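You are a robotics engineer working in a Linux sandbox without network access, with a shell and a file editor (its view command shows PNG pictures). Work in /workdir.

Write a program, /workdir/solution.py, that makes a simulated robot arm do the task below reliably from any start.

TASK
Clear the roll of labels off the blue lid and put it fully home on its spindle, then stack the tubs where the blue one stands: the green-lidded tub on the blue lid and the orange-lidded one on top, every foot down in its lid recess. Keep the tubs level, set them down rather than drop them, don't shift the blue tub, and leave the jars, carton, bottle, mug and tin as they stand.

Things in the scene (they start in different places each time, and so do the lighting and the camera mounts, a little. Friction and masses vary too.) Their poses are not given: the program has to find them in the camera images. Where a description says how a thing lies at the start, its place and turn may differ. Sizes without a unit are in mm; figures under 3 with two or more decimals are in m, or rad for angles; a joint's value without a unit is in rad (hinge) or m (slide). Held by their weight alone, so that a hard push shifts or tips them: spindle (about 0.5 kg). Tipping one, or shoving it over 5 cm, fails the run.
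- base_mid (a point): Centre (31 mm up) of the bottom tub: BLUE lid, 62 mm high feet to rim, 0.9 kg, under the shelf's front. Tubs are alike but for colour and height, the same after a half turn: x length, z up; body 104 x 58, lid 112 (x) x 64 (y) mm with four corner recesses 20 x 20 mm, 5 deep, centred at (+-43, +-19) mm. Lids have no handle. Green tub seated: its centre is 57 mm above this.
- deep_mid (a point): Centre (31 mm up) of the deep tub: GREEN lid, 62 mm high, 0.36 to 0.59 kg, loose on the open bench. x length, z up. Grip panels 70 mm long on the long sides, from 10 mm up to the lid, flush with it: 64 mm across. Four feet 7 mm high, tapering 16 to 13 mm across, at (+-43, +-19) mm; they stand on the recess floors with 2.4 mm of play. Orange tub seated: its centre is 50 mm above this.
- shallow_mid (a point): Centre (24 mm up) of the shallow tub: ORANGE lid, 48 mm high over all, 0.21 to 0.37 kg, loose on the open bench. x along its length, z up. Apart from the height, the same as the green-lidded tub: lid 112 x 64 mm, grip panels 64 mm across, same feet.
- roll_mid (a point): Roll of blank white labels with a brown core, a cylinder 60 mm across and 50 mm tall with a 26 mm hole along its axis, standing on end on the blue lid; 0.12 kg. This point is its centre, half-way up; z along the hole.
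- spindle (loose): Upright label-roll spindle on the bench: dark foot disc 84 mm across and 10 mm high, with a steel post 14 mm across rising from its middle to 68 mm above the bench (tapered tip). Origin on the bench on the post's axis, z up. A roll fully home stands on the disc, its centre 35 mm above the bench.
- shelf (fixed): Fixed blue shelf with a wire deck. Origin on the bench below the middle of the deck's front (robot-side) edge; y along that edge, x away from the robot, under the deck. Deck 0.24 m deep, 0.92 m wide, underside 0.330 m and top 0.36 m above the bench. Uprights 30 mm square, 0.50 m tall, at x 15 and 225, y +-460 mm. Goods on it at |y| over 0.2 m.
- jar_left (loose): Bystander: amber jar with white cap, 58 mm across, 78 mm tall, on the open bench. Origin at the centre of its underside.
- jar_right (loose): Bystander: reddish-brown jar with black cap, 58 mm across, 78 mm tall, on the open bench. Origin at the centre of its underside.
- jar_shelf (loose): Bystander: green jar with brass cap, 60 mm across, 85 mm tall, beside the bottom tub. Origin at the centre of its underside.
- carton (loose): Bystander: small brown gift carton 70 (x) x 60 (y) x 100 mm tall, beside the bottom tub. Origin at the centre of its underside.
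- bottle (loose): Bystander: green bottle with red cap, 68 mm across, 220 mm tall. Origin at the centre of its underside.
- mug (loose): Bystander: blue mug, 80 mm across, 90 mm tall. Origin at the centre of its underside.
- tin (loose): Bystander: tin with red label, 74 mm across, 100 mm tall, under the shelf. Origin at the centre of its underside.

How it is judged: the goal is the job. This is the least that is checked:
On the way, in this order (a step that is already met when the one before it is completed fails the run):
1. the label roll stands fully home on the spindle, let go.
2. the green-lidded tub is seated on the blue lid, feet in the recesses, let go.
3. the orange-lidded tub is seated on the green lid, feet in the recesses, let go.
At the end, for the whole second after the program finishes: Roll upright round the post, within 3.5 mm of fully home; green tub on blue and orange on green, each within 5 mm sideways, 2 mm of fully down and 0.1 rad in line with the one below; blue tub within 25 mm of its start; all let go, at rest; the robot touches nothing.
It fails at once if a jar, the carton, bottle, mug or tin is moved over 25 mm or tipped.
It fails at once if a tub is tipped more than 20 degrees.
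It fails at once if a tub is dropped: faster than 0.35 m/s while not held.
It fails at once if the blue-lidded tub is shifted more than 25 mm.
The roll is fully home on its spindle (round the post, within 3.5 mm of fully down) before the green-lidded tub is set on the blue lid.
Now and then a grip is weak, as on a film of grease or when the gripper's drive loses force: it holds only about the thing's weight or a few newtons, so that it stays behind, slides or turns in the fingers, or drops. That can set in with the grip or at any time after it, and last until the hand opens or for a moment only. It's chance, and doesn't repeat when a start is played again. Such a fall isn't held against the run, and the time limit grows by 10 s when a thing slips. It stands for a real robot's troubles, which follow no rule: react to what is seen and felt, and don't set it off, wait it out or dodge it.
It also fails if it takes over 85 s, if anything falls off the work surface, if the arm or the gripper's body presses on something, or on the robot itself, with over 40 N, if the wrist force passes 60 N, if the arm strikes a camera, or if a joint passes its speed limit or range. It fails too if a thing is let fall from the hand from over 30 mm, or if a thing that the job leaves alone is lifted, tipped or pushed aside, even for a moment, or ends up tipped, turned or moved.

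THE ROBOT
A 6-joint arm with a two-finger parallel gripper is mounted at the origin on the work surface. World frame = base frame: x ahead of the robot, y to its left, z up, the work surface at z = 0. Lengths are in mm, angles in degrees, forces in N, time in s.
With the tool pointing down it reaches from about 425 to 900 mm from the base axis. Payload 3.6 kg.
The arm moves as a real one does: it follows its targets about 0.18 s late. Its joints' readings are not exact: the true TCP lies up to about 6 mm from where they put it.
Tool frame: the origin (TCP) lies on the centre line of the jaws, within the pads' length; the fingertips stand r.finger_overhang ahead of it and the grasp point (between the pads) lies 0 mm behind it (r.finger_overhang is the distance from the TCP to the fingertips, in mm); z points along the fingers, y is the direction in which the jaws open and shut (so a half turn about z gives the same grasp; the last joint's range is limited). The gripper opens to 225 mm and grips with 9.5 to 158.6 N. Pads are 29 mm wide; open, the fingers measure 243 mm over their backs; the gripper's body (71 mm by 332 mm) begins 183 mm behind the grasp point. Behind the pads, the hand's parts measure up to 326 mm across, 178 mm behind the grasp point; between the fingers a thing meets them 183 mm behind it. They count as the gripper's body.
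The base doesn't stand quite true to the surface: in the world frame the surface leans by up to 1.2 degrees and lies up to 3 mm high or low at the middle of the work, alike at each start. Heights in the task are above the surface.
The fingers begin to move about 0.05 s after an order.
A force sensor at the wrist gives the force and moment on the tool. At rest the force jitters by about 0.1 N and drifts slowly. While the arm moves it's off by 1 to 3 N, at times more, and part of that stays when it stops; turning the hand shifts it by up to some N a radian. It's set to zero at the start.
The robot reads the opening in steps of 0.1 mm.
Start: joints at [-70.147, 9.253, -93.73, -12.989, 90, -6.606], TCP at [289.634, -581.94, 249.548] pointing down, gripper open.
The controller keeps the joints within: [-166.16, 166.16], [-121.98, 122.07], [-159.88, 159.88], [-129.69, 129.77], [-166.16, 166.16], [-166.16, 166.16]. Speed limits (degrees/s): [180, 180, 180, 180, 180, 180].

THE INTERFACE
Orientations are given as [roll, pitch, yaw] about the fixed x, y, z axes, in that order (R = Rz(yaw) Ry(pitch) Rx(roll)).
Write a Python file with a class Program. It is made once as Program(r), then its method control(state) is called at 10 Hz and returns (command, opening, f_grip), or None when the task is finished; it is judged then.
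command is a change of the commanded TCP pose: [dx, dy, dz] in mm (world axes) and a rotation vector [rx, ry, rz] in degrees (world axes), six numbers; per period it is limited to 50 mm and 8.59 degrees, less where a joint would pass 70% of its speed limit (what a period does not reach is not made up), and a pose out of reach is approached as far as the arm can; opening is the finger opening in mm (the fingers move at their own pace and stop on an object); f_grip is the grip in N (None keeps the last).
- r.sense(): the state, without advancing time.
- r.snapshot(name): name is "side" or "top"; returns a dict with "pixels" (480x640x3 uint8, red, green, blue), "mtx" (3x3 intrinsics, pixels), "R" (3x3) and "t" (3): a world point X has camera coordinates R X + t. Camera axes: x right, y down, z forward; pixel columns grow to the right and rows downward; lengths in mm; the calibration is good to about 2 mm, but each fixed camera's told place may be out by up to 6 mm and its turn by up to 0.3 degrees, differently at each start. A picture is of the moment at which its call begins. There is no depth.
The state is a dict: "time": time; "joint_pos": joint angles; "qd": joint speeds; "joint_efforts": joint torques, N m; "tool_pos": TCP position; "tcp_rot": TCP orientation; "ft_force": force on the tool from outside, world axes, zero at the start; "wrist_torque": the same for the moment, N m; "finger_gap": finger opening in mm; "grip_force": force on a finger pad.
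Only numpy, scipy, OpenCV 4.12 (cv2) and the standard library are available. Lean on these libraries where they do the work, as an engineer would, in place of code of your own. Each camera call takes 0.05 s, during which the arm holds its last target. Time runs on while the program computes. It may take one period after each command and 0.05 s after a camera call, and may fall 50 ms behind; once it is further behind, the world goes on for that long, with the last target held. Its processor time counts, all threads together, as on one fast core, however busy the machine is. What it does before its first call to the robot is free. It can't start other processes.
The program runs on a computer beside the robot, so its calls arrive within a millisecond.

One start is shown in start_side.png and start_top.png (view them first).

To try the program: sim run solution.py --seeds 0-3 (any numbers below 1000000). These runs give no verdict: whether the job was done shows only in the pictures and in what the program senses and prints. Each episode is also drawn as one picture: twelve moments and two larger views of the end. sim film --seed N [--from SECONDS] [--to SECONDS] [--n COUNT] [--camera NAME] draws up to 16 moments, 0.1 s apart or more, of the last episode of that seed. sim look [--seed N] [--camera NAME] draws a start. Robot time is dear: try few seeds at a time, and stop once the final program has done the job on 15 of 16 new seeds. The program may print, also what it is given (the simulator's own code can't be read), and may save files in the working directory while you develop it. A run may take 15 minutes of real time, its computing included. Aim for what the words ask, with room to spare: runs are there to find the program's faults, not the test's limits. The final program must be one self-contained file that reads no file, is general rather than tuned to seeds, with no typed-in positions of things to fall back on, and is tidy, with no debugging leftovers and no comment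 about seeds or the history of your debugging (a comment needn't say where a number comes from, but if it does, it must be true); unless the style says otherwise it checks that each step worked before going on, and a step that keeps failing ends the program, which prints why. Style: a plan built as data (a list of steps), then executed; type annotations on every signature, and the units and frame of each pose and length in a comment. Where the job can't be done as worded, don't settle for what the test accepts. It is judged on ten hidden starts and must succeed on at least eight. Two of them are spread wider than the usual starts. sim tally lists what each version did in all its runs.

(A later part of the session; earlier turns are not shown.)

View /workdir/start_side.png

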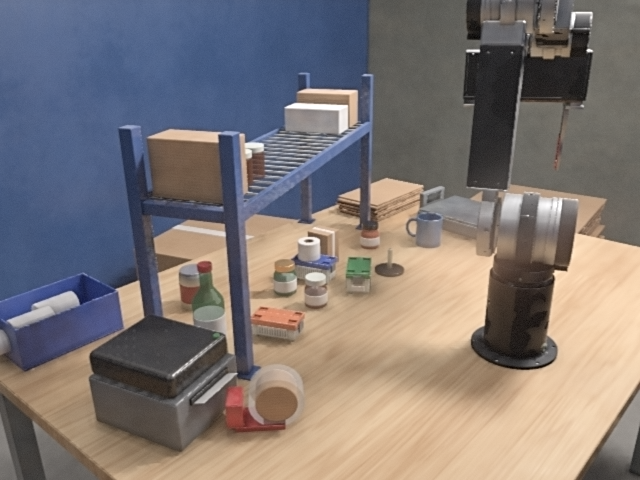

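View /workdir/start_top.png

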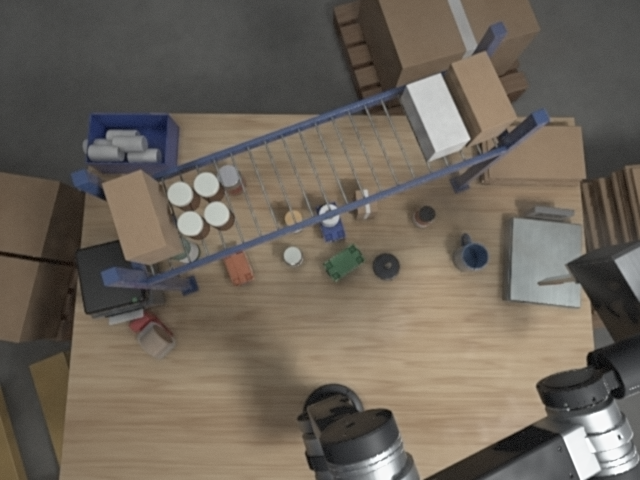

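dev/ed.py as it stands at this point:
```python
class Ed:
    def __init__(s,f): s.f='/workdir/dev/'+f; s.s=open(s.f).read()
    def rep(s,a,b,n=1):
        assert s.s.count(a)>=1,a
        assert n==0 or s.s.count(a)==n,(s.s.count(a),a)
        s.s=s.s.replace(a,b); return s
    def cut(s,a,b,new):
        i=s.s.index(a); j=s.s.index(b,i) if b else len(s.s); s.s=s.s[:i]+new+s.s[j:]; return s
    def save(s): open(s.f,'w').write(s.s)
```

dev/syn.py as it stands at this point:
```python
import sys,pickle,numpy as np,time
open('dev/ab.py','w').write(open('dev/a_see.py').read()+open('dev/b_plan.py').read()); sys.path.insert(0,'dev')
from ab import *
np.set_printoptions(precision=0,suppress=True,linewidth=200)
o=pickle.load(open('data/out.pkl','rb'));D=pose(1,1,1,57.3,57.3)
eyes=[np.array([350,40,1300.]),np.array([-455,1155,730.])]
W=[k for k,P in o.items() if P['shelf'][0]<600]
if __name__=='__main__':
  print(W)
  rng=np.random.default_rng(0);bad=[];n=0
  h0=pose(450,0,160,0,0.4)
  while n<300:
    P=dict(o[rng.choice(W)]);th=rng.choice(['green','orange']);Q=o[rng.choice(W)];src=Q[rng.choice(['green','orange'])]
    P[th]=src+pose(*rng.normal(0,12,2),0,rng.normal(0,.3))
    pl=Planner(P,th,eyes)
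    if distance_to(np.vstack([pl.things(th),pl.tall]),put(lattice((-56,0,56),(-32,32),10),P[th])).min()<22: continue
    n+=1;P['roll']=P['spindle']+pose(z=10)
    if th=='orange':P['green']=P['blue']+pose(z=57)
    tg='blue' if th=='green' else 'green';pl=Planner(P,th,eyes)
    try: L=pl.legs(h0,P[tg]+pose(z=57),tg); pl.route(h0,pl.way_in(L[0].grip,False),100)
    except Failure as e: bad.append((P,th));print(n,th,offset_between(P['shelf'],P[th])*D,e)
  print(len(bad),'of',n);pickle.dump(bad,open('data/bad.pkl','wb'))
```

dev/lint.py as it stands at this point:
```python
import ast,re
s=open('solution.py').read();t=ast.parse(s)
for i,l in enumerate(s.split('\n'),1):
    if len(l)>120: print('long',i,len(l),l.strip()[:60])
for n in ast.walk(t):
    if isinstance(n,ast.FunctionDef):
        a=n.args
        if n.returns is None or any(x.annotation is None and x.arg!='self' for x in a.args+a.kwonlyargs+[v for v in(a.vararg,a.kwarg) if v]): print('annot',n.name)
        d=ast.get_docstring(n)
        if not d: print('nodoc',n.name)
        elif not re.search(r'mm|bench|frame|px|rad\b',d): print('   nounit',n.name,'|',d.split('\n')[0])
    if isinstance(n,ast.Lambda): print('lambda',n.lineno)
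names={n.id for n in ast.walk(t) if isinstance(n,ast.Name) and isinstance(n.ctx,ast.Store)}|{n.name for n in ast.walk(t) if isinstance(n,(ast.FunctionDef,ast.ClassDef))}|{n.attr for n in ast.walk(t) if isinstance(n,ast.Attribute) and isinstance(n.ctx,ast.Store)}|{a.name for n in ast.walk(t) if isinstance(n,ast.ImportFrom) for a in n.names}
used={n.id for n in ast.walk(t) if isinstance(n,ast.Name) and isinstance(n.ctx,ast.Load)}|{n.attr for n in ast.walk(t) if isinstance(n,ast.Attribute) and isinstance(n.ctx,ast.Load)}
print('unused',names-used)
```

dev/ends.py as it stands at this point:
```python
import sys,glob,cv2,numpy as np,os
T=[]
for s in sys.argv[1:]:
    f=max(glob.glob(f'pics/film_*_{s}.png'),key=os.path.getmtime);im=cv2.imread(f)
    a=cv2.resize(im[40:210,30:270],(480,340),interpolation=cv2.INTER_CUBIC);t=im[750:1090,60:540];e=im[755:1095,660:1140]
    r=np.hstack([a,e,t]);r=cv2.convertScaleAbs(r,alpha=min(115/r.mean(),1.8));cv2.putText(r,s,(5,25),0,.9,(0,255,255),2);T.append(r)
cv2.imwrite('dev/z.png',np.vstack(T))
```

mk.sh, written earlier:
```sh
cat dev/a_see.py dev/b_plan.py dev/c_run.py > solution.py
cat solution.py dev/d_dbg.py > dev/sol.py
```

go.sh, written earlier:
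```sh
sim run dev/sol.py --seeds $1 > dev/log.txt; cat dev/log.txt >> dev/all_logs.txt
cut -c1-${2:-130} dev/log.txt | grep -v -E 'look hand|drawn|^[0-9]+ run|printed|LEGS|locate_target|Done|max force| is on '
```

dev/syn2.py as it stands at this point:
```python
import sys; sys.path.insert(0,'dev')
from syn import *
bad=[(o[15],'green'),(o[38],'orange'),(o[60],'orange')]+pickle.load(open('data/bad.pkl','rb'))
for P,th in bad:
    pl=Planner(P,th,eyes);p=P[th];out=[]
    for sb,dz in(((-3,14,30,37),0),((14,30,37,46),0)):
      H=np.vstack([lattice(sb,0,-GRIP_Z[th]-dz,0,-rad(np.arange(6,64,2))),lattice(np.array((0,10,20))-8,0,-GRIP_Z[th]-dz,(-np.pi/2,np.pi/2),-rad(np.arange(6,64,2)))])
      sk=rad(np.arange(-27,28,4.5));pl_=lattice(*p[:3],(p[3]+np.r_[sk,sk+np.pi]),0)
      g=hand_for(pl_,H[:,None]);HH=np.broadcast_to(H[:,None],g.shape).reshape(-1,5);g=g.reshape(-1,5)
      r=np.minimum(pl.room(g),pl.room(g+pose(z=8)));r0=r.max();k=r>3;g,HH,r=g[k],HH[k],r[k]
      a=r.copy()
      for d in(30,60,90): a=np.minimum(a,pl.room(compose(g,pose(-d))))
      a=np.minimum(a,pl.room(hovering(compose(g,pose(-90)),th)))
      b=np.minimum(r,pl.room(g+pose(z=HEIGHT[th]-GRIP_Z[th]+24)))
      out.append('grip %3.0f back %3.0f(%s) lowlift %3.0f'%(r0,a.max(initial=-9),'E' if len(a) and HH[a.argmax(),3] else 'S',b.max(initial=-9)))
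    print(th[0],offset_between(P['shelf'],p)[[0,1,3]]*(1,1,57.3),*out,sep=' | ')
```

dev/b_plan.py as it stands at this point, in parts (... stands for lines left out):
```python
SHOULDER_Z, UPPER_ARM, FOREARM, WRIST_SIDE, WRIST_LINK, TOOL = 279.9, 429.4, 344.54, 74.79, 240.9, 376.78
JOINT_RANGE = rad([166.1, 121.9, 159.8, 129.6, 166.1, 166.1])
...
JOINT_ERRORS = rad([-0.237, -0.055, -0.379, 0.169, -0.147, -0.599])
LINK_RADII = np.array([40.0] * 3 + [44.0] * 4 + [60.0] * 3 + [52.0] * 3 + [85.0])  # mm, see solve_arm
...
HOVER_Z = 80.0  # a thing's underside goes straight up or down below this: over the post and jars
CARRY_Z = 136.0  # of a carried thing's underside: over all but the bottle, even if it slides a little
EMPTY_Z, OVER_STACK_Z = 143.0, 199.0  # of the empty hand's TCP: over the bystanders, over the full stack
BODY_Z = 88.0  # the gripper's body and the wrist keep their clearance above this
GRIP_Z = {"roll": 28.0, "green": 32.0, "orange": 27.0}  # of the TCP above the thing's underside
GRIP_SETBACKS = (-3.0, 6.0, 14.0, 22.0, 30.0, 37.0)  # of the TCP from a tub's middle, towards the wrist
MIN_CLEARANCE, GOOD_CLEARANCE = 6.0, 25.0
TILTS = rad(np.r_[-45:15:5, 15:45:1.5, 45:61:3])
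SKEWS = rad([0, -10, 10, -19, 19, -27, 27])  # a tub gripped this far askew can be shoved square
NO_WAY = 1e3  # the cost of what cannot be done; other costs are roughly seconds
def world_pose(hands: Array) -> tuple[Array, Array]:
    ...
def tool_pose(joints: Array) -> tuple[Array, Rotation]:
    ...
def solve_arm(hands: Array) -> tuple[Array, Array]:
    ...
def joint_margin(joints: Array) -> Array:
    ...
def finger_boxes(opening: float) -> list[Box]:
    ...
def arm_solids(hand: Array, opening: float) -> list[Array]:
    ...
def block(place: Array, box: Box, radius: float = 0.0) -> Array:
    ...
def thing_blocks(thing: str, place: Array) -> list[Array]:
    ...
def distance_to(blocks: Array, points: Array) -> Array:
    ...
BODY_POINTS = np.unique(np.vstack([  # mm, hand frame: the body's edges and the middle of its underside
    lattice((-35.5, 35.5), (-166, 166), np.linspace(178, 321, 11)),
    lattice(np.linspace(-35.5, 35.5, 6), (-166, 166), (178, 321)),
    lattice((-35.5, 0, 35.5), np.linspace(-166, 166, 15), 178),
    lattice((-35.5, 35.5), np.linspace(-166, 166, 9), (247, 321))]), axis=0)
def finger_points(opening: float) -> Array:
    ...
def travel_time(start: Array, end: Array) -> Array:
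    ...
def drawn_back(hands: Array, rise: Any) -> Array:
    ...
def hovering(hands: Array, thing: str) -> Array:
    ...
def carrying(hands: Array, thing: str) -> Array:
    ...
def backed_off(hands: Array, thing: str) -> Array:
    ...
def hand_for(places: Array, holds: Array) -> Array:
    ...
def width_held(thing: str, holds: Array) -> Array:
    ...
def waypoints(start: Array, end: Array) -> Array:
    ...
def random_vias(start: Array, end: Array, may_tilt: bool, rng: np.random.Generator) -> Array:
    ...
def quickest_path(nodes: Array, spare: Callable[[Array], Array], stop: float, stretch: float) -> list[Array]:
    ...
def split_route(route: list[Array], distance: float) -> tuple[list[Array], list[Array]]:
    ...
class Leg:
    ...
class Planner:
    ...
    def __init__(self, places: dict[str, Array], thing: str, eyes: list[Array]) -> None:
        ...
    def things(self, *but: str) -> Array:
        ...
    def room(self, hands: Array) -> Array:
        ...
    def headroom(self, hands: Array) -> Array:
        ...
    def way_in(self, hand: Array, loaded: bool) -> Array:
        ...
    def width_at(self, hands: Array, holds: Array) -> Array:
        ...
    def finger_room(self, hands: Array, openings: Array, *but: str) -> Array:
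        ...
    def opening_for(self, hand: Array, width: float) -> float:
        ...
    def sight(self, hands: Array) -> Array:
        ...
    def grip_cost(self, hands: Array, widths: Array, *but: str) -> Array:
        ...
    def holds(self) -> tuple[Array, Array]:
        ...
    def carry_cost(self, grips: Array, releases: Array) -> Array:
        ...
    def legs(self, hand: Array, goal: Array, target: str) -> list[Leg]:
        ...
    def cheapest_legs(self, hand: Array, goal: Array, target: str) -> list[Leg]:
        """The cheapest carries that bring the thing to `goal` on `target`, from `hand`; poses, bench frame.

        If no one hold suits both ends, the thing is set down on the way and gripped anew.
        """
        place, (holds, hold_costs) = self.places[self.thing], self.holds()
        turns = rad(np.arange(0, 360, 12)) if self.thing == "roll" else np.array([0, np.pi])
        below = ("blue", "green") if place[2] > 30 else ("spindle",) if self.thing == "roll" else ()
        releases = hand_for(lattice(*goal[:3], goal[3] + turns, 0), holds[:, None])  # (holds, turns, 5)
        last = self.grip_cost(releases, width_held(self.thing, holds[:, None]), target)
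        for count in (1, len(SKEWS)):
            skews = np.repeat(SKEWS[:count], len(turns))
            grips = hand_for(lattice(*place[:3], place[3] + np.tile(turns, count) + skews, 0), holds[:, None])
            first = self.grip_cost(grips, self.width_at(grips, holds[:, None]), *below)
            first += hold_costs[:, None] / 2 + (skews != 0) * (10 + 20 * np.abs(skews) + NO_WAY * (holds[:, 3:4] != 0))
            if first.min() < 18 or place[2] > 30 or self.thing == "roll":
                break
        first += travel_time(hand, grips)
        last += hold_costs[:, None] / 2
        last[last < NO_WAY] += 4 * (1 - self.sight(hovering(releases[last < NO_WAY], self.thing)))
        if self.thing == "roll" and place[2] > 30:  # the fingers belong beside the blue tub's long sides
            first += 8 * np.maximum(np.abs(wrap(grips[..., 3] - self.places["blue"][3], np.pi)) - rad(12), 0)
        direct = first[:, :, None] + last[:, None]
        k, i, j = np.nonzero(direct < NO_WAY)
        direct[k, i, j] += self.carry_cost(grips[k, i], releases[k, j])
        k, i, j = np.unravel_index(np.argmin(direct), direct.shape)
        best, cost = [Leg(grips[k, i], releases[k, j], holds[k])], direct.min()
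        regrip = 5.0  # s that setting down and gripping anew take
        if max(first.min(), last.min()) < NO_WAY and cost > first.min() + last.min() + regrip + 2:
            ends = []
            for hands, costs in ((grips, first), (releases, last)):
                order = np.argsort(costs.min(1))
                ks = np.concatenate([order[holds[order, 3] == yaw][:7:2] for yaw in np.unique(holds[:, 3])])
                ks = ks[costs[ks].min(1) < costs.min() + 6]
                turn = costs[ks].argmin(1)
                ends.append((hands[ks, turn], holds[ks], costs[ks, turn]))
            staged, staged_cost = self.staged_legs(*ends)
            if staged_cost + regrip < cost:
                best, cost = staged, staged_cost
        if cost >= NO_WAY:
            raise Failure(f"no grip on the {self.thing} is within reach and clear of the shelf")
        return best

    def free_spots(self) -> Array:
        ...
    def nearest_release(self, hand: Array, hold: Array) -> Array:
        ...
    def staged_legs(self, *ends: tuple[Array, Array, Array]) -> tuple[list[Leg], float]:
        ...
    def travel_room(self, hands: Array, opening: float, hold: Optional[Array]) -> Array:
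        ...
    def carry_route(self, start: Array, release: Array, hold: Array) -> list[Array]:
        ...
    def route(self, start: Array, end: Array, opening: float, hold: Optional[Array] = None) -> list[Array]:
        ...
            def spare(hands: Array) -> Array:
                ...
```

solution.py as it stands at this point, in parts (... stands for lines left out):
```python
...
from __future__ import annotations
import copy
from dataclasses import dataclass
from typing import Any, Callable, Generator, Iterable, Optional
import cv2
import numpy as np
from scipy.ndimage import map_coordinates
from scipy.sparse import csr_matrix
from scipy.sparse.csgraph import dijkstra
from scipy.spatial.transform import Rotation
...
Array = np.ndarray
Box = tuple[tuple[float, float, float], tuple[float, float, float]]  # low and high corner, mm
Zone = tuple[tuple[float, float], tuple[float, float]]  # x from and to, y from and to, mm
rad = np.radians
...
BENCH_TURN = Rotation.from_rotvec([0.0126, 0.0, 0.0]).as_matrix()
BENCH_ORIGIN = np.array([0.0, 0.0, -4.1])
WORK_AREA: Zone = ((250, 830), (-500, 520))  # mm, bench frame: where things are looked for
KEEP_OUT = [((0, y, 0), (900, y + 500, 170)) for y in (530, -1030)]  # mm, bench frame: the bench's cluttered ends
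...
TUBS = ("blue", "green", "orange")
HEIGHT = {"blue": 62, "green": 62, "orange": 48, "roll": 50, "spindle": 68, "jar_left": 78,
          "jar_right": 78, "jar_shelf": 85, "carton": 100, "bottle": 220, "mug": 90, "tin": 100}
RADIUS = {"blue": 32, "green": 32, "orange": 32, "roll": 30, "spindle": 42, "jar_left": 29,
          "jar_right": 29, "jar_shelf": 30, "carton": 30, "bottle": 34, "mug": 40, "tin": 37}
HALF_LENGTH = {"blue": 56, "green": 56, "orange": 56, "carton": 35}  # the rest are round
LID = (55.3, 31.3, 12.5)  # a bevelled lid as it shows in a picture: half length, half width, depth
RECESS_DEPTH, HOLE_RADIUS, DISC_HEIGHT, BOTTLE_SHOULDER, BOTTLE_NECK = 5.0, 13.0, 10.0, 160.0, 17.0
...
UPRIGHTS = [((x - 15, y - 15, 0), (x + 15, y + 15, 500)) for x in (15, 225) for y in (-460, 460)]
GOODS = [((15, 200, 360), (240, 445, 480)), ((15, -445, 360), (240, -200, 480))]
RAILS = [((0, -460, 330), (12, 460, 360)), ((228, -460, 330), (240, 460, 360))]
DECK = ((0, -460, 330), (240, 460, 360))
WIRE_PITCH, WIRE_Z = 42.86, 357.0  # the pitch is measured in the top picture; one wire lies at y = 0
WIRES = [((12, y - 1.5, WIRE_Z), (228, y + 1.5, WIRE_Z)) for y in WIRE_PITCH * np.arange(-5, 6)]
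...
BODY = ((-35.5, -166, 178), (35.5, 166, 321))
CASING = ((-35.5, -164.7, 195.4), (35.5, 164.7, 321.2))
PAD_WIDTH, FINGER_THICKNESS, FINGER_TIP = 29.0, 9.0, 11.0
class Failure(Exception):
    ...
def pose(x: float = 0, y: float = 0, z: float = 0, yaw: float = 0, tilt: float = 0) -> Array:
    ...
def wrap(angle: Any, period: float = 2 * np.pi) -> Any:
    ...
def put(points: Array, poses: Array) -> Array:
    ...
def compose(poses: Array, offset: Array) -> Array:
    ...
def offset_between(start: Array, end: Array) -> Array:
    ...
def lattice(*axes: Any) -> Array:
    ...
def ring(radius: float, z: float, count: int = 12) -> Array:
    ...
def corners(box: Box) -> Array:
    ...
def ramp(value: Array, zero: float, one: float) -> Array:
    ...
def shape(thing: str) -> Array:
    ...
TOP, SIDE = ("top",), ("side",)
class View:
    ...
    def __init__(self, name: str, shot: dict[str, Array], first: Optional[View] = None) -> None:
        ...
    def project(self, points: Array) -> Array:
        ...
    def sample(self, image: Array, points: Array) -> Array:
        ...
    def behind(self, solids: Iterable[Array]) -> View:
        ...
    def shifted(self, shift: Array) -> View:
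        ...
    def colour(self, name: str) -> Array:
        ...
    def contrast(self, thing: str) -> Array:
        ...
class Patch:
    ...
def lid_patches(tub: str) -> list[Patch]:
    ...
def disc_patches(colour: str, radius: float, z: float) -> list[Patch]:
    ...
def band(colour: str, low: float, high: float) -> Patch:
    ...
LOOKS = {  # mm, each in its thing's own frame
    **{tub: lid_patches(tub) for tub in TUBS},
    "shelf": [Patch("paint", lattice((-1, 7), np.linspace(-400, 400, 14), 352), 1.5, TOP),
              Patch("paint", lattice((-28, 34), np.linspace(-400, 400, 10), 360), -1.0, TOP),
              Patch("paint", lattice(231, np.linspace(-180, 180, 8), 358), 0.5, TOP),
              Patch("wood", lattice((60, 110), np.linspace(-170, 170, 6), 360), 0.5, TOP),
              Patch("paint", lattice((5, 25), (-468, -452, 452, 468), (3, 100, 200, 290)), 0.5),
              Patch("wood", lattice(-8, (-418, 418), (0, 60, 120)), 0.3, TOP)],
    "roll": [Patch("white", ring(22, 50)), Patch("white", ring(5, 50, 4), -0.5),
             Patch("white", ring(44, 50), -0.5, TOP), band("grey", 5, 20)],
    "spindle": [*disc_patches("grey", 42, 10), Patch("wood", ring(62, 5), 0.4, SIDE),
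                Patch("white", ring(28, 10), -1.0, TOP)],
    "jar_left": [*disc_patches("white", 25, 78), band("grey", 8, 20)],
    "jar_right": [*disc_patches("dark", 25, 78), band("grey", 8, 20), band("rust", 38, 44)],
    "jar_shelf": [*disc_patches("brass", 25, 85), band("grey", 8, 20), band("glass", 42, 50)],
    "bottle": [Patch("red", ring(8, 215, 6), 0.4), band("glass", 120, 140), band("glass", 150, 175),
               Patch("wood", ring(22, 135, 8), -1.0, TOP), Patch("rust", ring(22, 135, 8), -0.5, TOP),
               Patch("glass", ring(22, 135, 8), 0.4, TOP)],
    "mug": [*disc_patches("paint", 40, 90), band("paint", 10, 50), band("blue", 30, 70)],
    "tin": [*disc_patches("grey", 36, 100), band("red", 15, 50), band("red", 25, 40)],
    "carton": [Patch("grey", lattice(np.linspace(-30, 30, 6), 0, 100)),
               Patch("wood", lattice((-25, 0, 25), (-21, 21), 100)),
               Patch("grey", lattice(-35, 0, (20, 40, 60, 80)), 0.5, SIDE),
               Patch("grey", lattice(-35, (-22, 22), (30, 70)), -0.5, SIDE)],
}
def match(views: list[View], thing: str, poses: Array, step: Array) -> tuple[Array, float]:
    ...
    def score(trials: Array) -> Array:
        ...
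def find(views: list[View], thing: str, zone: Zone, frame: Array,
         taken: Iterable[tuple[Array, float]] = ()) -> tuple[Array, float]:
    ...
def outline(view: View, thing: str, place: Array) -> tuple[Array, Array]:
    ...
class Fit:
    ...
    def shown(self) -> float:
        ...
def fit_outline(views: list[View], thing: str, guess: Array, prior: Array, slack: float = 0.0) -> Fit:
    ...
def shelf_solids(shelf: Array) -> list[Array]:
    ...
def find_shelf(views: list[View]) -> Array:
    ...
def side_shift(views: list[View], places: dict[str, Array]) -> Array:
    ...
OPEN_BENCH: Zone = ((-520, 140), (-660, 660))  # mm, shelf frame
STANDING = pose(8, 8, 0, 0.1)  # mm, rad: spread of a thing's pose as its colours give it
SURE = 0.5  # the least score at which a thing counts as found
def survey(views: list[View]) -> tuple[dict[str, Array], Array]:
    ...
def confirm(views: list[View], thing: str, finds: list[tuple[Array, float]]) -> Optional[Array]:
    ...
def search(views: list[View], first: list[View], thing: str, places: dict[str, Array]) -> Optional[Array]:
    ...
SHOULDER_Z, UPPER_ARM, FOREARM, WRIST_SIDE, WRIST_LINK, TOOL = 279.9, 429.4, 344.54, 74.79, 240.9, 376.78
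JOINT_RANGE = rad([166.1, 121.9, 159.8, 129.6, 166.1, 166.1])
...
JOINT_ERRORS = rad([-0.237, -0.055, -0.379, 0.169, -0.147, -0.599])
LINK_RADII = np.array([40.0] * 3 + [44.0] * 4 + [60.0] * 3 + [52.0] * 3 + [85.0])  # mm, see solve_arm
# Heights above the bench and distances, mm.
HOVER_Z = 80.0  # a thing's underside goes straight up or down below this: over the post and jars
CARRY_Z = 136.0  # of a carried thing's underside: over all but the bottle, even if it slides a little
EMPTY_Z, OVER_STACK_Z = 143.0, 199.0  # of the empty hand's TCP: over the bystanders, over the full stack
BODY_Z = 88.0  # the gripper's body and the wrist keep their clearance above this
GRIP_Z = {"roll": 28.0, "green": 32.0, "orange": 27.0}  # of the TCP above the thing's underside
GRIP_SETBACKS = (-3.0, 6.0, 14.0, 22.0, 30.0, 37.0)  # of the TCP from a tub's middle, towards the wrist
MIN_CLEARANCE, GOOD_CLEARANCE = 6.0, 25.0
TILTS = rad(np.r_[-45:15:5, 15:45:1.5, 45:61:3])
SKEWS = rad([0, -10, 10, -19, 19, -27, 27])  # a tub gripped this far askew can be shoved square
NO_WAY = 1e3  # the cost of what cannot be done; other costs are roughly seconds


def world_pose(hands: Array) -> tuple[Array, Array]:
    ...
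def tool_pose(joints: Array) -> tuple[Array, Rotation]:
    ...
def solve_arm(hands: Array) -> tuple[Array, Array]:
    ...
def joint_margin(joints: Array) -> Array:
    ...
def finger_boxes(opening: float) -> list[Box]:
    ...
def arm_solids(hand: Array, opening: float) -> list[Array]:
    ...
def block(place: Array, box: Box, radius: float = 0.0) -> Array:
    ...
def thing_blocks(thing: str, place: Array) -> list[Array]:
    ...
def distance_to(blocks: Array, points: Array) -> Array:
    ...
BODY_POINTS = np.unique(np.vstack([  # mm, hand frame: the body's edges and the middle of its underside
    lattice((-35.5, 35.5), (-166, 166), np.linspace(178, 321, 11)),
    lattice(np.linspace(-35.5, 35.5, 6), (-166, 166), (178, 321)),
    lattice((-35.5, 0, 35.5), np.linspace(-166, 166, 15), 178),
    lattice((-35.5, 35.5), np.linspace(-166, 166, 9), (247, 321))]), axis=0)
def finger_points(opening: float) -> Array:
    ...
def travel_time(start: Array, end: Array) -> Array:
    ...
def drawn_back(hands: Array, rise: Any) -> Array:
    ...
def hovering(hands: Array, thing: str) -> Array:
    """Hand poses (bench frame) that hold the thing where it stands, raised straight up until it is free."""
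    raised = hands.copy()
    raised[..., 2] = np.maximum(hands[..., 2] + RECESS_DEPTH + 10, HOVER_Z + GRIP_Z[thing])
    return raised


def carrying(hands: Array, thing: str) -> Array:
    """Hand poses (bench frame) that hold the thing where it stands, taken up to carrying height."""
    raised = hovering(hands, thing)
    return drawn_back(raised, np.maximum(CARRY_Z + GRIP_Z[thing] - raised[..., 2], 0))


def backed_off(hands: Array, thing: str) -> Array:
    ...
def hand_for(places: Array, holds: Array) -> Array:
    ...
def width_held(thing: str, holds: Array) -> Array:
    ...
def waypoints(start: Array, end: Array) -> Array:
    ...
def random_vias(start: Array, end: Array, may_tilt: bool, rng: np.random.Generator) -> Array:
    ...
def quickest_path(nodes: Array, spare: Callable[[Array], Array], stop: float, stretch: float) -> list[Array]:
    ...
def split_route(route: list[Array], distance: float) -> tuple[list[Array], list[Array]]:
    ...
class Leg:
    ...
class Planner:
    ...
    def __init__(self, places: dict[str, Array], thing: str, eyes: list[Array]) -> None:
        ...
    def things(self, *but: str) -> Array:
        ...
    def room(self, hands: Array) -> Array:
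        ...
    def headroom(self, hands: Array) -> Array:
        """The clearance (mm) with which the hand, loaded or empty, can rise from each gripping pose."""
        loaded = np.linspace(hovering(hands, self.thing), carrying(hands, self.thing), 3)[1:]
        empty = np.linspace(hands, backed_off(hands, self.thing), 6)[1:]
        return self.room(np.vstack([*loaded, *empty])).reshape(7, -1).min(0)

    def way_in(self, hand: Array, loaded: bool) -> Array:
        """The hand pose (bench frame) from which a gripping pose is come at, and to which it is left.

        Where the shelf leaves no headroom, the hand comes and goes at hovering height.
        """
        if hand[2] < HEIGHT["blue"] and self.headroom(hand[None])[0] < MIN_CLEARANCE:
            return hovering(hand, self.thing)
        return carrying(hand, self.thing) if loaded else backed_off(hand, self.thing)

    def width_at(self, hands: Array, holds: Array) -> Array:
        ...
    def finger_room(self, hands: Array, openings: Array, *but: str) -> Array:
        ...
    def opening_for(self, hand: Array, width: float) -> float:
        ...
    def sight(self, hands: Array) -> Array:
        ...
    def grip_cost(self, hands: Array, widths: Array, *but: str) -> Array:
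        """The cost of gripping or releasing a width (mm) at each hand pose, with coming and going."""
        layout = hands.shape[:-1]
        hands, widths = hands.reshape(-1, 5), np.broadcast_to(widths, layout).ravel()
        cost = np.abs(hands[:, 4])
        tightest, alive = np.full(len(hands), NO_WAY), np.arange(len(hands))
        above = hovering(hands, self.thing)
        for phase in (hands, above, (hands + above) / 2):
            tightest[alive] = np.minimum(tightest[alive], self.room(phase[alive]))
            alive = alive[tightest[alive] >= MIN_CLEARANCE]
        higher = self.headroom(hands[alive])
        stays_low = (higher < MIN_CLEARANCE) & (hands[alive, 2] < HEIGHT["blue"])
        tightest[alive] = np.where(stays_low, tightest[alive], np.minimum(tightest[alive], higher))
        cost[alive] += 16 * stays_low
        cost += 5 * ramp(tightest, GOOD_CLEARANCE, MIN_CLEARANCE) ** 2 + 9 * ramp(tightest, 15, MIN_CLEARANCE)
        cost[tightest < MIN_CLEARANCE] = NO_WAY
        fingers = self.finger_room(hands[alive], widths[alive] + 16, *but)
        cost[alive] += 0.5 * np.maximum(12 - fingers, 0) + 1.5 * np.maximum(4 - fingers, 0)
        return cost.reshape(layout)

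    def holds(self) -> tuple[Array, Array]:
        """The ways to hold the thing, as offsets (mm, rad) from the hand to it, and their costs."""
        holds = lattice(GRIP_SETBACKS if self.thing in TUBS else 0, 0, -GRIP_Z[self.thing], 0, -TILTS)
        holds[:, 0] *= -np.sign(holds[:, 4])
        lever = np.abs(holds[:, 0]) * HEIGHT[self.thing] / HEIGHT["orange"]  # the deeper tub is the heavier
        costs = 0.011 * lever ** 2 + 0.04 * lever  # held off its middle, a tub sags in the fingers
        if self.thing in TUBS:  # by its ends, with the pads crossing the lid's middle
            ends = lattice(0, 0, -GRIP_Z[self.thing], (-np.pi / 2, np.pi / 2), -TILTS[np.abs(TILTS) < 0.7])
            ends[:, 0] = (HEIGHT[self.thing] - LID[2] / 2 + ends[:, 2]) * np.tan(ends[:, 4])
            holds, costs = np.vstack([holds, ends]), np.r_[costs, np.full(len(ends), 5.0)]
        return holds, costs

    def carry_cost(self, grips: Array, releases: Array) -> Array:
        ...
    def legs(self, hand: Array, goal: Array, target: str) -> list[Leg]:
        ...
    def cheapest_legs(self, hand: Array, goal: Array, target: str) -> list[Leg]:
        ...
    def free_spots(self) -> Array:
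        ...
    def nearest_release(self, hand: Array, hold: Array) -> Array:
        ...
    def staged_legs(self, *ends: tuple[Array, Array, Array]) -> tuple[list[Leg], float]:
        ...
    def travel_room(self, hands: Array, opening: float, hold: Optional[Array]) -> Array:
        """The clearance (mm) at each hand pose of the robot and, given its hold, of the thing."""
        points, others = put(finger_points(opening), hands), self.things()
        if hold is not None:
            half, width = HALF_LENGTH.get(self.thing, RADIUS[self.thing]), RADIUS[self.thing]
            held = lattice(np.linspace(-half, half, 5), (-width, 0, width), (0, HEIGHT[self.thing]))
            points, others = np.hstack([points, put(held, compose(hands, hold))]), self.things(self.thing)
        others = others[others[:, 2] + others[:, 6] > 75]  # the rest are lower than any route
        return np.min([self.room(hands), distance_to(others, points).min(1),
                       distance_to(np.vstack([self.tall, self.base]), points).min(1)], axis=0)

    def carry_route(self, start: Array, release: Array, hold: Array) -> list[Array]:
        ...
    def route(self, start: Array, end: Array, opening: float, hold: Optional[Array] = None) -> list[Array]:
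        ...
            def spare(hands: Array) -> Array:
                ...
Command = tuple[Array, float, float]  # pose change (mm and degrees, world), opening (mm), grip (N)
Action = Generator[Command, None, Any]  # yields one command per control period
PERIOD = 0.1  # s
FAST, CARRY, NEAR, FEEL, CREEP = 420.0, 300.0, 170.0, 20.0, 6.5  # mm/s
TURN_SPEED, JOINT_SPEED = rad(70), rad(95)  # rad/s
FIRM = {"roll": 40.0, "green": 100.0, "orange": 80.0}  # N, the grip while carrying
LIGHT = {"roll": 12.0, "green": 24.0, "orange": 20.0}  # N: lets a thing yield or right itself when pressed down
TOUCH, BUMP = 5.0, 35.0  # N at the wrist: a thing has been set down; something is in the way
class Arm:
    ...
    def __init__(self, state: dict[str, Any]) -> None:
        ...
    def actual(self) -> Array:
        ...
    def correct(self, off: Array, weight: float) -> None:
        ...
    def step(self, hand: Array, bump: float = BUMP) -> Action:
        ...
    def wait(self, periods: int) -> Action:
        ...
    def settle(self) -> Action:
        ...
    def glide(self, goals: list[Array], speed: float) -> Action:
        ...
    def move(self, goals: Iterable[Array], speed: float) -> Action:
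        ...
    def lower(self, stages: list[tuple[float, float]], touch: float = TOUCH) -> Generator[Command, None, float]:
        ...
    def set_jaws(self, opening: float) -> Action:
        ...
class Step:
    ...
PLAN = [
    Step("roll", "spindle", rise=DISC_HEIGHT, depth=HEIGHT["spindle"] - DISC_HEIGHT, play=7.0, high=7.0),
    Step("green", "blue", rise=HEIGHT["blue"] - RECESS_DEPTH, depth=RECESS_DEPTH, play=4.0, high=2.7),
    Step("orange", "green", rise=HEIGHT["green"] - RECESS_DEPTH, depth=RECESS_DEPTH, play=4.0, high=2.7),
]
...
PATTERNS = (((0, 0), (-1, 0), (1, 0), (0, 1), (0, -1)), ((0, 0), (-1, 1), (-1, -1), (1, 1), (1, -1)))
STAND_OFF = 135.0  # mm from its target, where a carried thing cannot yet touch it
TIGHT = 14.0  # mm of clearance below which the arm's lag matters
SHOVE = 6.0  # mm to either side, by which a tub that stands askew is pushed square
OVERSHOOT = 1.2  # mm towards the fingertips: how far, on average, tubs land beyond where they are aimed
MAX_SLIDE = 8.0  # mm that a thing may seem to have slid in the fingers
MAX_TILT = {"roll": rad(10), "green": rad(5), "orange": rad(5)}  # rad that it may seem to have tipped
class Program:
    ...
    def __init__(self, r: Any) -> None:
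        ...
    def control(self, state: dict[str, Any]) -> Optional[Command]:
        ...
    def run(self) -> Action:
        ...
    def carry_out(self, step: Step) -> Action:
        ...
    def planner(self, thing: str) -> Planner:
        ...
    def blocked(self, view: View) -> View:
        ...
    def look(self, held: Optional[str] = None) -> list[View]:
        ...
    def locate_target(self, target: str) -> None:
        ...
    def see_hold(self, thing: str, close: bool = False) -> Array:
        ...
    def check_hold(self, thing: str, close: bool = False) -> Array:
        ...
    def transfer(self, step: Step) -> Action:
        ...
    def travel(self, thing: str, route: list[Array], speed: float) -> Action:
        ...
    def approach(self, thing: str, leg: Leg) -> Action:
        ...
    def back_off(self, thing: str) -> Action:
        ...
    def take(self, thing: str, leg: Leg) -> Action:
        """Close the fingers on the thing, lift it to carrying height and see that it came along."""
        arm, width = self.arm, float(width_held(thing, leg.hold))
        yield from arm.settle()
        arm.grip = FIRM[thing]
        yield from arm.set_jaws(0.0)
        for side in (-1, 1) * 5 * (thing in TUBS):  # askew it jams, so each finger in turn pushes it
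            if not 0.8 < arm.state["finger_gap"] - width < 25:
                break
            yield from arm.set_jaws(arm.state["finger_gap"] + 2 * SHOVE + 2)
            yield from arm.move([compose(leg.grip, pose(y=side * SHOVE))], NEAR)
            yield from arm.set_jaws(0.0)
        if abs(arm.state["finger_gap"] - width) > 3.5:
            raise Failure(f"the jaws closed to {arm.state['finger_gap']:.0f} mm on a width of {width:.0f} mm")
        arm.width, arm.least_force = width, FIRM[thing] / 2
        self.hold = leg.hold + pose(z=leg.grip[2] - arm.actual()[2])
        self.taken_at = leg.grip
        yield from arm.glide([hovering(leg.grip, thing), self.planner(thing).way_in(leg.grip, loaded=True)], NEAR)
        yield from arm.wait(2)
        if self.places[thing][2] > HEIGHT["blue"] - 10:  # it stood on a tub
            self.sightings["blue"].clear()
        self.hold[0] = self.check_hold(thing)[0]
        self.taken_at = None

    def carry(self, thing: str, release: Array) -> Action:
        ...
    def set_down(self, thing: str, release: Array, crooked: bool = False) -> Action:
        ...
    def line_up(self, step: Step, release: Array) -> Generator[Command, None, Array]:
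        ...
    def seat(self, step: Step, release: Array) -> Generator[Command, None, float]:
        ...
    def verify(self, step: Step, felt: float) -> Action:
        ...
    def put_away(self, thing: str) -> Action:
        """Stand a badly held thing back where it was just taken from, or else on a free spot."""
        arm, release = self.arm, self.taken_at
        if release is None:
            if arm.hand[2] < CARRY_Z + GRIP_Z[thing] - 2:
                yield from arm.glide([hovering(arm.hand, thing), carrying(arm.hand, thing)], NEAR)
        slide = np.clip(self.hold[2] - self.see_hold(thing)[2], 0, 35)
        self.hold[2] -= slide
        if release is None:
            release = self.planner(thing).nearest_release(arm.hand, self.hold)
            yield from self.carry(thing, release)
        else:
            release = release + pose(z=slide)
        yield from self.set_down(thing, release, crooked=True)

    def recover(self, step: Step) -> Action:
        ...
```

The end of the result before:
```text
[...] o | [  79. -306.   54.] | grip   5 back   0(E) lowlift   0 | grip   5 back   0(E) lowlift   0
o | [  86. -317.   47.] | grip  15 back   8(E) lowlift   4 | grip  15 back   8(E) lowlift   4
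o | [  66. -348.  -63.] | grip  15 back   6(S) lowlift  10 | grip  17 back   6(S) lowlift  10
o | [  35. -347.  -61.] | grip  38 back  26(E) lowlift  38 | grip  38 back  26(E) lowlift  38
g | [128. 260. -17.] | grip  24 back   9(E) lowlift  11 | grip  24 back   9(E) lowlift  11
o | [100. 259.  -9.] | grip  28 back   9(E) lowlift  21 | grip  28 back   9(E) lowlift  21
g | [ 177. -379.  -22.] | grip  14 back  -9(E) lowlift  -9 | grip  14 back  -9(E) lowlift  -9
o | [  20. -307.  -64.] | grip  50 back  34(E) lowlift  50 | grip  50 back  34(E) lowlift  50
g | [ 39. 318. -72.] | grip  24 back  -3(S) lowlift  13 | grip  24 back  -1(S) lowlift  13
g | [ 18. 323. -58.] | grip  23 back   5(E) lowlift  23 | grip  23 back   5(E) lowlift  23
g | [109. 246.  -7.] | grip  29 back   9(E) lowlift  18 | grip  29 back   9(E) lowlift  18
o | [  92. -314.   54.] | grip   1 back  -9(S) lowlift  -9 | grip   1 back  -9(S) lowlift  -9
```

```bash
cd /workdir && export OMP_NUM_THREADS=1 OPENBLAS_NUM_THREADS=1; cp solution.py dev/v19.py; mkdir -p dev/v19; cp dev/?_*.py dev/v19/; python3 - <<'E'
import sys; sys.path.insert(0,'dev')
from ed import Ed
e=Ed('b_plan.py')
e.rep('''def carrying(hands''','''def skimming(hands: Array, thing: str) -> Array:
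    """As hovering, but for a tub on the bench only so high that empty fingertips would pass over its lid."""
    raised = hovering(hands, thing)
    if thing in TUBS:
        raised[..., 2] = np.where(hands[..., 2] < HEIGHT["blue"], HEIGHT[thing] + 26, raised[..., 2])
    return raised


def carrying(hands''')
e.rep('''carrying(hands, self.thing), 3)[1:]''','''carrying(hands, self.thing), 3)''')
e.rep(".reshape(7, -1).min(0)",".reshape(8, -1).min(0)")
e.rep('''comes and goes at hovering height.''','''comes and goes as low as it can.''')
e.rep('''            return hovering(hand, self.thing)
''','''            return skimming(hand, self.thing)
''')
e.rep('''        above = hovering(hands, self.thing)
''','''        above = skimming(hands, self.thing)
''')
e.rep('''        others = others[others[:, 2] + others[:, 6] > 75]  # the rest are lower than any route
''','''        others = others[others[:, 2] + others[:, 6] > points[..., 2].min() - 25]  # the rest are well below
''')
e.rep('''            ends = lattice(0, 0, -GRIP_Z[self.thing], (-np.pi / 2, np.pi / 2), -TILTS[np.abs(TILTS) < 0.7])
            ends[:, 0] = (HEIGHT[self.thing] - LID[2] / 2 + ends[:, 2]) * np.tan(ends[:, 4])
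            holds, costs = np.vstack([holds, ends]), np.r_[costs, np.full(len(ends), 5.0)]
''','''            ends = lattice(END_SETBACKS, 0, -GRIP_Z[self.thing], (-np.pi / 2, np.pi / 2), -TILTS[TILTS > -0.7])
            costs = np.r_[costs, 5 + 1.2 * ends[:, 0] + 20 * np.maximum(-ends[:, 4] - 0.7, 0)]
            ends[:, 0] += (HEIGHT[self.thing] - LID[2] / 2 + ends[:, 2]) * np.tan(ends[:, 4])
            holds = np.vstack([holds, ends])
''')
e.rep('''MIN_CLEARANCE, GOOD_CLEARANCE =''','''END_SETBACKS = (0.0, 14.0)  # the same, of where the pads cross the lid, for a tub held by its ends
MIN_CLEARANCE, GOOD_CLEARANCE =''')
e.save()
E
cat > dev/syn3.py <<'E'
import sys; sys.path.insert(0,'dev')
from syn import *
import ab
bad=[(o[15],'green'),(o[38],'orange'),(o[60],'orange')]+pickle.load(open('data/bad.pkl','rb'));h0=pose(450,0,160,0,0.4);ok=0
for P,th in bad:
    P=dict(P);P['roll']=P['spindle']+pose(z=10);t=time.process_time()
    if th=='orange':P['green']=P['blue']+pose(z=57)
    tg='blue' if th=='green' else 'green';pl=Planner(P,th,eyes)
    try: L=pl.legs(h0,P[tg]+pose(z=57),tg);w=pl.way_in(L[0].grip,False); R=pl.route(h0,w,100);ok+=1;s=f'{len(L)} grip {L[0].grip*D} hold {L[0].hold*D} skew {wrap(P[th][3]-L[0].grip[3]-L[0].hold[3],np.pi)*57.3:.0f} in {w[2]:.0f} room {pl.room(np.array([L[0].grip,w]))} vias {len(R)}'
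    except Failure as e: s=e
    print(th[0],offset_between(P['shelf'],P[th])[[0,1,3]]*(1,1,57.3),'%.1fs'%(time.process_time()-t),s)
print(ok,len(bad))
E
python3 dev/syn3.py
```

```text
g [ 75. 286.   8.] 0.1s no grip on the green is within reach and clear of the shelf
o [  84. -312.   58.] 0.1s no grip on the orange is within reach and clear of the shelf
o [  85. -364.  -21.] 0.3s 2 grip [ 564. -285.   27.  -21.   27.] hold [ 37.   0. -27.   0. -27.] skew -10 in 74 room [14.  9.] vias 2
o [ 150. -268.    6.] 0.1s no grip on the orange is within reach and clear of the shelf
g [   6. -348.  -59.] 0.2s 2 grip [ 566. -303.   32.  -24.   29.] hold [ 30.   0. -32.   0. -29.] skew -27 in 88 room [10.  7.] vias 2
o [ 21. 317.  42.] 0.1s no grip on the orange is within reach and clear of the shelf
o [ 118. -263.  -30.] 0.1s no grip on the orange is within reach and clear of the shelf
o [137. 240. -15.] 0.1s no grip on the orange is within reach and clear of the shelf
o [ 167. -371.  -22.] 0.1s no grip on the orange is within reach and clear of the shelf
o [118. 242.  13.] 0.1s no grip on the orange is within reach and clear of the shelf
o [ 104. -367.  -27.] 0.1s no grip on the orange is within reach and clear of the shelf
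o [119. 258.  -9.] 0.1s no grip on the orange is within reach and clear of the shelf
o [  79. -306.   54.] 0.1s no grip on the orange is within reach and clear of the shelf
o [  86. -317.   47.] 0.1s no grip on the orange is within reach and clear of the shelf
o [  66. -348.  -63.] 0.5s 2 grip [ 573. -269.   27.  -79.   54.] hold [ 37.   0. -27.   0. -54.] skew 10 in 74 room [15.  7.] vias 3
o [  35. -347.  -61.] 0.1s no grip on the orange is within reach and clear of the shelf
g [128. 260. -17.] 0.1s no grip on the green is within reach and clear of the shelf
o [100. 259.  -9.] 0.4s 2 grip [544. 286.  27.  14.  26.] hold [ 37.   0. -27.   0. -26.] skew -10 in 74 room [17. 16.] vias 2
g [ 177. -379.  -22.] 0.1s no grip on the green is within reach and clear of the shelf
o [  20. -307.  -64.] 0.1s no grip on the orange is within reach and clear of the shelf
g [ 39. 318. -72.] 0.1s no grip on the green is within reach and clear of the shelf
g [ 18. 323. -58.] 0.1s no grip on the green is within reach and clear of the shelf
g [109. 246.  -7.] 0.1s no grip on the green is within reach and clear of the shelf
o [  92. -314.   54.] 0.1s no grip on the orange is within reach and clear of the shelf
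4 24
```

```bash
cd /workdir && export OMP_NUM_THREADS=1 OPENBLAS_NUM_THREADS=1; cp dev/b_plan.py /tmp/b.py; for v in "s/ + NO_WAY \* (holds\[:, 3:4\] != 0))/ + 8 * (holds[:, 3:4] != 0))/" "s/ + NO_WAY \* (holds\[:, 3:4\] != 0))/ + 8 * (holds[:, 3:4] != 0))/;s/END_SETBACKS = (0.0, 14.0)/END_SETBACKS = (0.0, 12.0, 22.0)/"; do sed "$v" /tmp/b.py > dev/b_plan.py; python3 dev/syn3.py | grep -v 'no grip'; done; cp /tmp/b.py dev/b_plan.py; grep -B3 -A25 "^seed 50\|^seed 19" dev/all_logs.txt | grep -E "seed|try|is on" | head -30
```

```text
o [  85. -364.  -21.] 0.3s 2 grip [ 564. -285.   27.  -21.   27.] hold [ 37.   0. -27.   0. -27.] skew -10 in 74 room [14.  9.] vias 2
g [   6. -348.  -59.] 0.7s 2 grip [ 607. -312.   32.   12.   30.] hold [-14.   0. -32. -90. -30.] skew 27 in 143 room [27. 77.] vias 2
o [119. 258.  -9.] 1.0s 2 grip [601. 307.  27.  75.  57.] hold [ -9.   0. -27. -90. -57.] skew 19 in 74 room [ 6. 10.] vias 2
o [  66. -348.  -63.] 0.6s 2 grip [ 573. -269.   27.  -79.   54.] hold [ 37.   0. -27.   0. -54.] skew 10 in 74 room [15.  7.] vias 3
o [  35. -347.  -61.] 0.4s 2 grip [ 629. -300.   27.   17.   42.] hold [-13.   0. -27. -90. -42.] skew 19 in 143 room [18. 63.] vias 2
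o [100. 259.  -9.] 0.5s 2 grip [544. 286.  27.  14.  26.] hold [ 37.   0. -27.   0. -26.] skew -10 in 74 room [17. 16.] vias 2
o [  20. -307.  -64.] 0.4s 2 grip [ 611. -270.   27.   15.   36.] hold [-11.   0. -27. -90. -36.] skew 19 in 143 room [22. 54.] vias 2
g [ 39. 318. -72.] 0.6s 2 grip [472. 349.  32.  28.  24.] hold [  3.   0. -32. -90. -24.] skew 10 in 88 room [16. 10.] vias 2
g [ 18. 323. -58.] 0.5s 2 grip [463. 352.  32.  26.  24.] hold [-11.   0. -32. -90. -24.] skew 27 in 143 room [14. 17.] vias 2
g [109. 246.  -7.] 1.3s 2 grip [599. 302.  32.  69.  54.] hold [-19.   0. -32. -90. -54.] skew 27 in 88 room [ 6. 16.] vias 2
10 24
o [  85. -364.  -21.] 0.3s 2 grip [ 564. -285.   27.  -21.   27.] hold [ 37.   0. -27.   0. -27.] skew -10 in 74 room [14.  9.] vias 2
g [   6. -348.  -59.] 0.8s 2 grip [ 607. -312.   32.   12.   30.] hold [-14.   0. -32. -90. -30.] skew 27 in 143 room [27. 77.] vias 2
o [137. 240. -15.] 0.6s 2 grip [592. 307.  27.  69.  51.] hold [  4.   0. -27. -90. -51.] skew 27 in 74 room [ 7. 19.] vias 2
o [119. 258.  -9.] 0.8s 2 grip [602. 309.  27.  75.  57.] hold [-11.   0. -27. -90. -57.] skew 19 in 74 room [ 6. 10.] vias 2
o [  66. -348.  -63.] 0.6s 2 grip [ 573. -269.   27.  -79.   54.] hold [ 37.   0. -27.   0. -54.] skew 10 in 74 room [15.  7.] vias 3
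o [  35. -347.  -61.] 0.4s 2 grip [ 629. -300.   27.   17.   42.] hold [-13.   0. -27. -90. -42.] skew 19 in 143 room [18. 63.] vias 2
o [100. 259.  -9.] 0.4s 2 grip [544. 286.  27.  14.  26.] hold [ 37.   0. -27.   0. -26.] skew -10 in 74 room [17. 16.] vias 2
o [  20. -307.  -64.] 0.5s 2 grip [ 612. -269.   27.   15.   38.] hold [-11.   0. -27. -90. -38.] skew 19 in 143 room [26. 50.] vias 2
g [ 39. 318. -72.] 0.5s 2 grip [465. 345.  32.  28.  24.] hold [ 11.   0. -32. -90. -24.] skew 10 in 143 room [10. 15.] vias 2
g [ 18. 323. -58.] 0.5s 2 grip [463. 352.  32.  26.  24.] hold [-11.   0. -32. -90. -24.] skew 27 in 143 room [14. 17.] vias 2
10 24
```

```bash
cd /workdir && export OMP_NUM_THREADS=1 OPENBLAS_NUM_THREADS=1; python3 - <<'E'
import sys; sys.path.insert(0,'dev')
from ed import Ed
e=Ed('b_plan.py')
e.cut("            ends = lattice(END_SETBACKS","        return holds, costs",'''            ends = lattice(0, 0, -GRIP_Z[self.thing], (-np.pi / 2, np.pi / 2), -TILTS[np.abs(TILTS) < 0.7])
            ends[:, 0] = (HEIGHT[self.thing] - LID[2] / 2 + ends[:, 2]) * np.tan(ends[:, 4])
            holds, costs = np.vstack([holds, ends]), np.r_[costs, np.full(len(ends), 5.0)]
''')
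e.cut("END_SETBACKS =","MIN_CLEARANCE, GOOD","")
e.rep("As hovering, but for a tub on the bench only so high that empty fingertips would pass over its lid.","As hovering (bench frame), but over a tub on the bench only until the fingertips would clear its lid.")
e.save()
e=Ed('c_run.py')
e.rep('''        yield from arm.glide([hovering(leg.grip, thing), self.planner(thing).way_in(leg.grip, loaded=True)], NEAR)
''','''        above, lifted = hovering(leg.grip, thing), self.planner(thing).way_in(leg.grip, loaded=True)
        yield from arm.glide([above, lifted] if lifted[2] > above[2] else [lifted], NEAR)
''')
e.rep('''        if release is None:
            if arm.hand[2] < CARRY_Z + GRIP_Z[thing] - 2:
                yield from arm.glide([hovering(arm.hand, thing), carrying(arm.hand, thing)], NEAR)
''','''        if release is None and arm.hand[2] < CARRY_Z + GRIP_Z[thing] - 2:
            rise = [hovering(arm.hand, thing), carrying(arm.hand, thing)]
            if self.planner(thing).room(np.array(rise)).min() > 1:
                yield from arm.glide(rise, NEAR)
''')
e.save()
E
sh dev/mk.sh; python3 dev/lint.py | grep -v nounit; diff dev/v19.py solution.py; python3 dev/tp.py > /tmp/tp.txt; grep -c FAIL /tmp/tp.txt; awk 'NR>1{t+=$3; if($2>1.2)print $1,$2}END{print t/61}' /tmp/tp.txt; sh dev/go.sh 105 170; python3 dev/ends.py 105
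```

View /workdir/dev/z.png

```text
unused {'control', 'annotations', '_', 'Program', '__init__'}
649a650,657
> def skimming(hands: Array, thing: str) -> Array:
>     """As hovering (bench frame), but over a tub on the bench only until the fingertips would clear its lid."""
>     raised = hovering(hands, thing)
>     if thing in TUBS:
>         raised[..., 2] = np.where(hands[..., 2] < HEIGHT["blue"], HEIGHT[thing] + 26, raised[..., 2])
>     return raised
> 
> 
774c782
<         loaded = np.linspace(hovering(hands, self.thing), carrying(hands, self.thing), 3)[1:]
---
>         loaded = np.linspace(hovering(hands, self.thing), carrying(hands, self.thing), 3)
776c784
<         return self.room(np.vstack([*loaded, *empty])).reshape(7, -1).min(0)
---
>         return self.room(np.vstack([*loaded, *empty])).reshape(8, -1).min(0)
781c789
<         Where the shelf leaves no headroom, the hand comes and goes at hovering height.
---
>         Where the shelf leaves no headroom, the hand comes and goes as low as it can.
784c792
<             return hovering(hand, self.thing)
---
>             return skimming(hand, self.thing)
825c833
<         above = hovering(hands, self.thing)
---
>         above = skimming(hands, self.thing)
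963c971
<         others = others[others[:, 2] + others[:, 6] > 75]  # the rest are lower than any route
---
>         others = others[others[:, 2] + others[:, 6] > points[..., 2].min() - 25]  # the rest are well below
1334c1342,1343
<         yield from arm.glide([hovering(leg.grip, thing), self.planner(thing).way_in(leg.grip, loaded=True)], NEAR)
---
>         above, lifted = hovering(leg.grip, thing), self.planner(thing).way_in(leg.grip, loaded=True)
>         yield from arm.glide([above, lifted] if lifted[2] > above[2] else [lifted], NEAR)
1434,1436c1443,1446
<         if release is None:
<             if arm.hand[2] < CARRY_Z + GRIP_Z[thing] - 2:
<                 yield from arm.glide([hovering(arm.hand, thing), carrying(arm.hand, thing)], NEAR)
---
>         if release is None and arm.hand[2] < CARRY_Z + GRIP_Z[thing] - 2:
>             rise = [hovering(arm.hand, thing), carrying(arm.hand, thing)]
>             if self.planner(thing).room(np.array(rise)).min() > 1:
>                 yield from arm.glide(rise, NEAR)
2
49 2.4
54 1.5
12.2295
seed 105: ran (63.05 s, 1.95 s of it while the program computed)
  peaks (forces smoothed over 0.04 s; joint_speed as a share of its limit): {'wrist_N': 10.87, 'joint_speed': 0.52}
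    6.5   see_hold roll [-3.   1.8  0.6 -0.  -0.4] [0.24, 0.14] sig [1.7 0.5 1.6 0.7 1.9] sh [-0.4 -0.1] 
    8.9   see_hold roll [-1.8  1.5  1.6 -0.  -0.2] [0.56, 0.45] sig [0.8 0.4 0.6 0.7 0.9] sh [ 0.1 -0. ] 
    12.6   lower: above floor 6.8 dF [-4.1 -1.4 10.9] z [-0.5 -0.5 -0.2 -0.3  6.9 10.9]
    14.4   verify roll [ 1.5 -0.4  1.   0.3  0.1] [0.99, 0.74] sig [0.6 0.3 0.6 2.8 0.7] sh [ 0.1 -0. ] 
    19.7   see_hold green [ 0.2 -4.1  0.1 -0.2 -0.5] [0.1, 0.52] sig [2.2 1.3 1.5 0.7 0.7] sh [-0. -0.] 
    24.1   lower: above floor 8.5 dF [-1.4 -1.   9.9] z [1.7 1.9 2.  1.8 7.3 9.9]
    31.0   see_hold green [ 0.7 -1.2 -1.3  0.1 -0.4] [0.35, 0.22] sig [0.9 0.6 1.2 0.6 0.6] sh [0.7 0.1] 
    33.1   see_hold green [-1.7  1.  -0.8 -0.1 -0.8] [0.27, 0.4] sig [1.4 0.6 1.5 0.6 0.6] sh [-0.2  0.1] 
    35.2   see_hold green [ 1.3  1.8 -0.7 -0.1 -0.8] [0.1, 0.47] sig [1.4 1.1 0.8 0.6 0.6] sh [-0.  0.] 
    38.0   lower: above floor 8.5 dF [-4.4  2.3 11.1] z [ 1.1  0.7  0.8  0.9  8.3 11.1]
    39.5   verify green [ 4.6 -3.2 -1.3  1.7  0.2] [0.47, 0.72] sig [1.9 0.5 0.7 1.  0.6] sh [-0.  0.] 
    44.7   see_hold orange [ 2.6  2.4 -0.6 -0.1  0.6] [0.0, 0.12] sig [4.1 2.9 2.1 0.7 1.4] sh [-0.2  0.1] 
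    50.0   lower: above floor 6.9 dF [-3.3  0.8 15.4] z [ 1.7  1.7  2.1  3.3 11.  15.4]
    53.7   see_hold orange [ 0.2 -0.8  1.4  0.   0.6] [0.32, 0.12] sig [1.1 0.7 1.7 0.6 1. ] sh [ 0.  -0.2] 
    55.9   see_hold orange [ 0.5 -2.2 -0.5 -0.2  0.5] [0.22, 0.3] sig [2.6 0.6 1.6 0.7 0.9] sh [-0.   0.1] 
         xrival [14.1 -2.3 -0.5 -0.1 -0.1] 0.29
    57.5   see_hold orange [-2.   0.  -0.  -0.   1.3] [0.03, 0.38] sig [1.5 1.4 0.9 0.7 0.7] sh [-0. -0.] 
    60.2   lower: above floor 7.4 dF [-2.5  0.1  9.3] z [-0.2 -0.2 -0.2  2.7  7.6  9.3]
    61.7   verify orange [-0.1  1.7  1.8 -1.   0.5] [0.28, 0.77] sig [1.4 1.2 0.9 1.1 0.6] sh [ 0. -0.] 
    /workdir/data/run_5828_74.pkl
```

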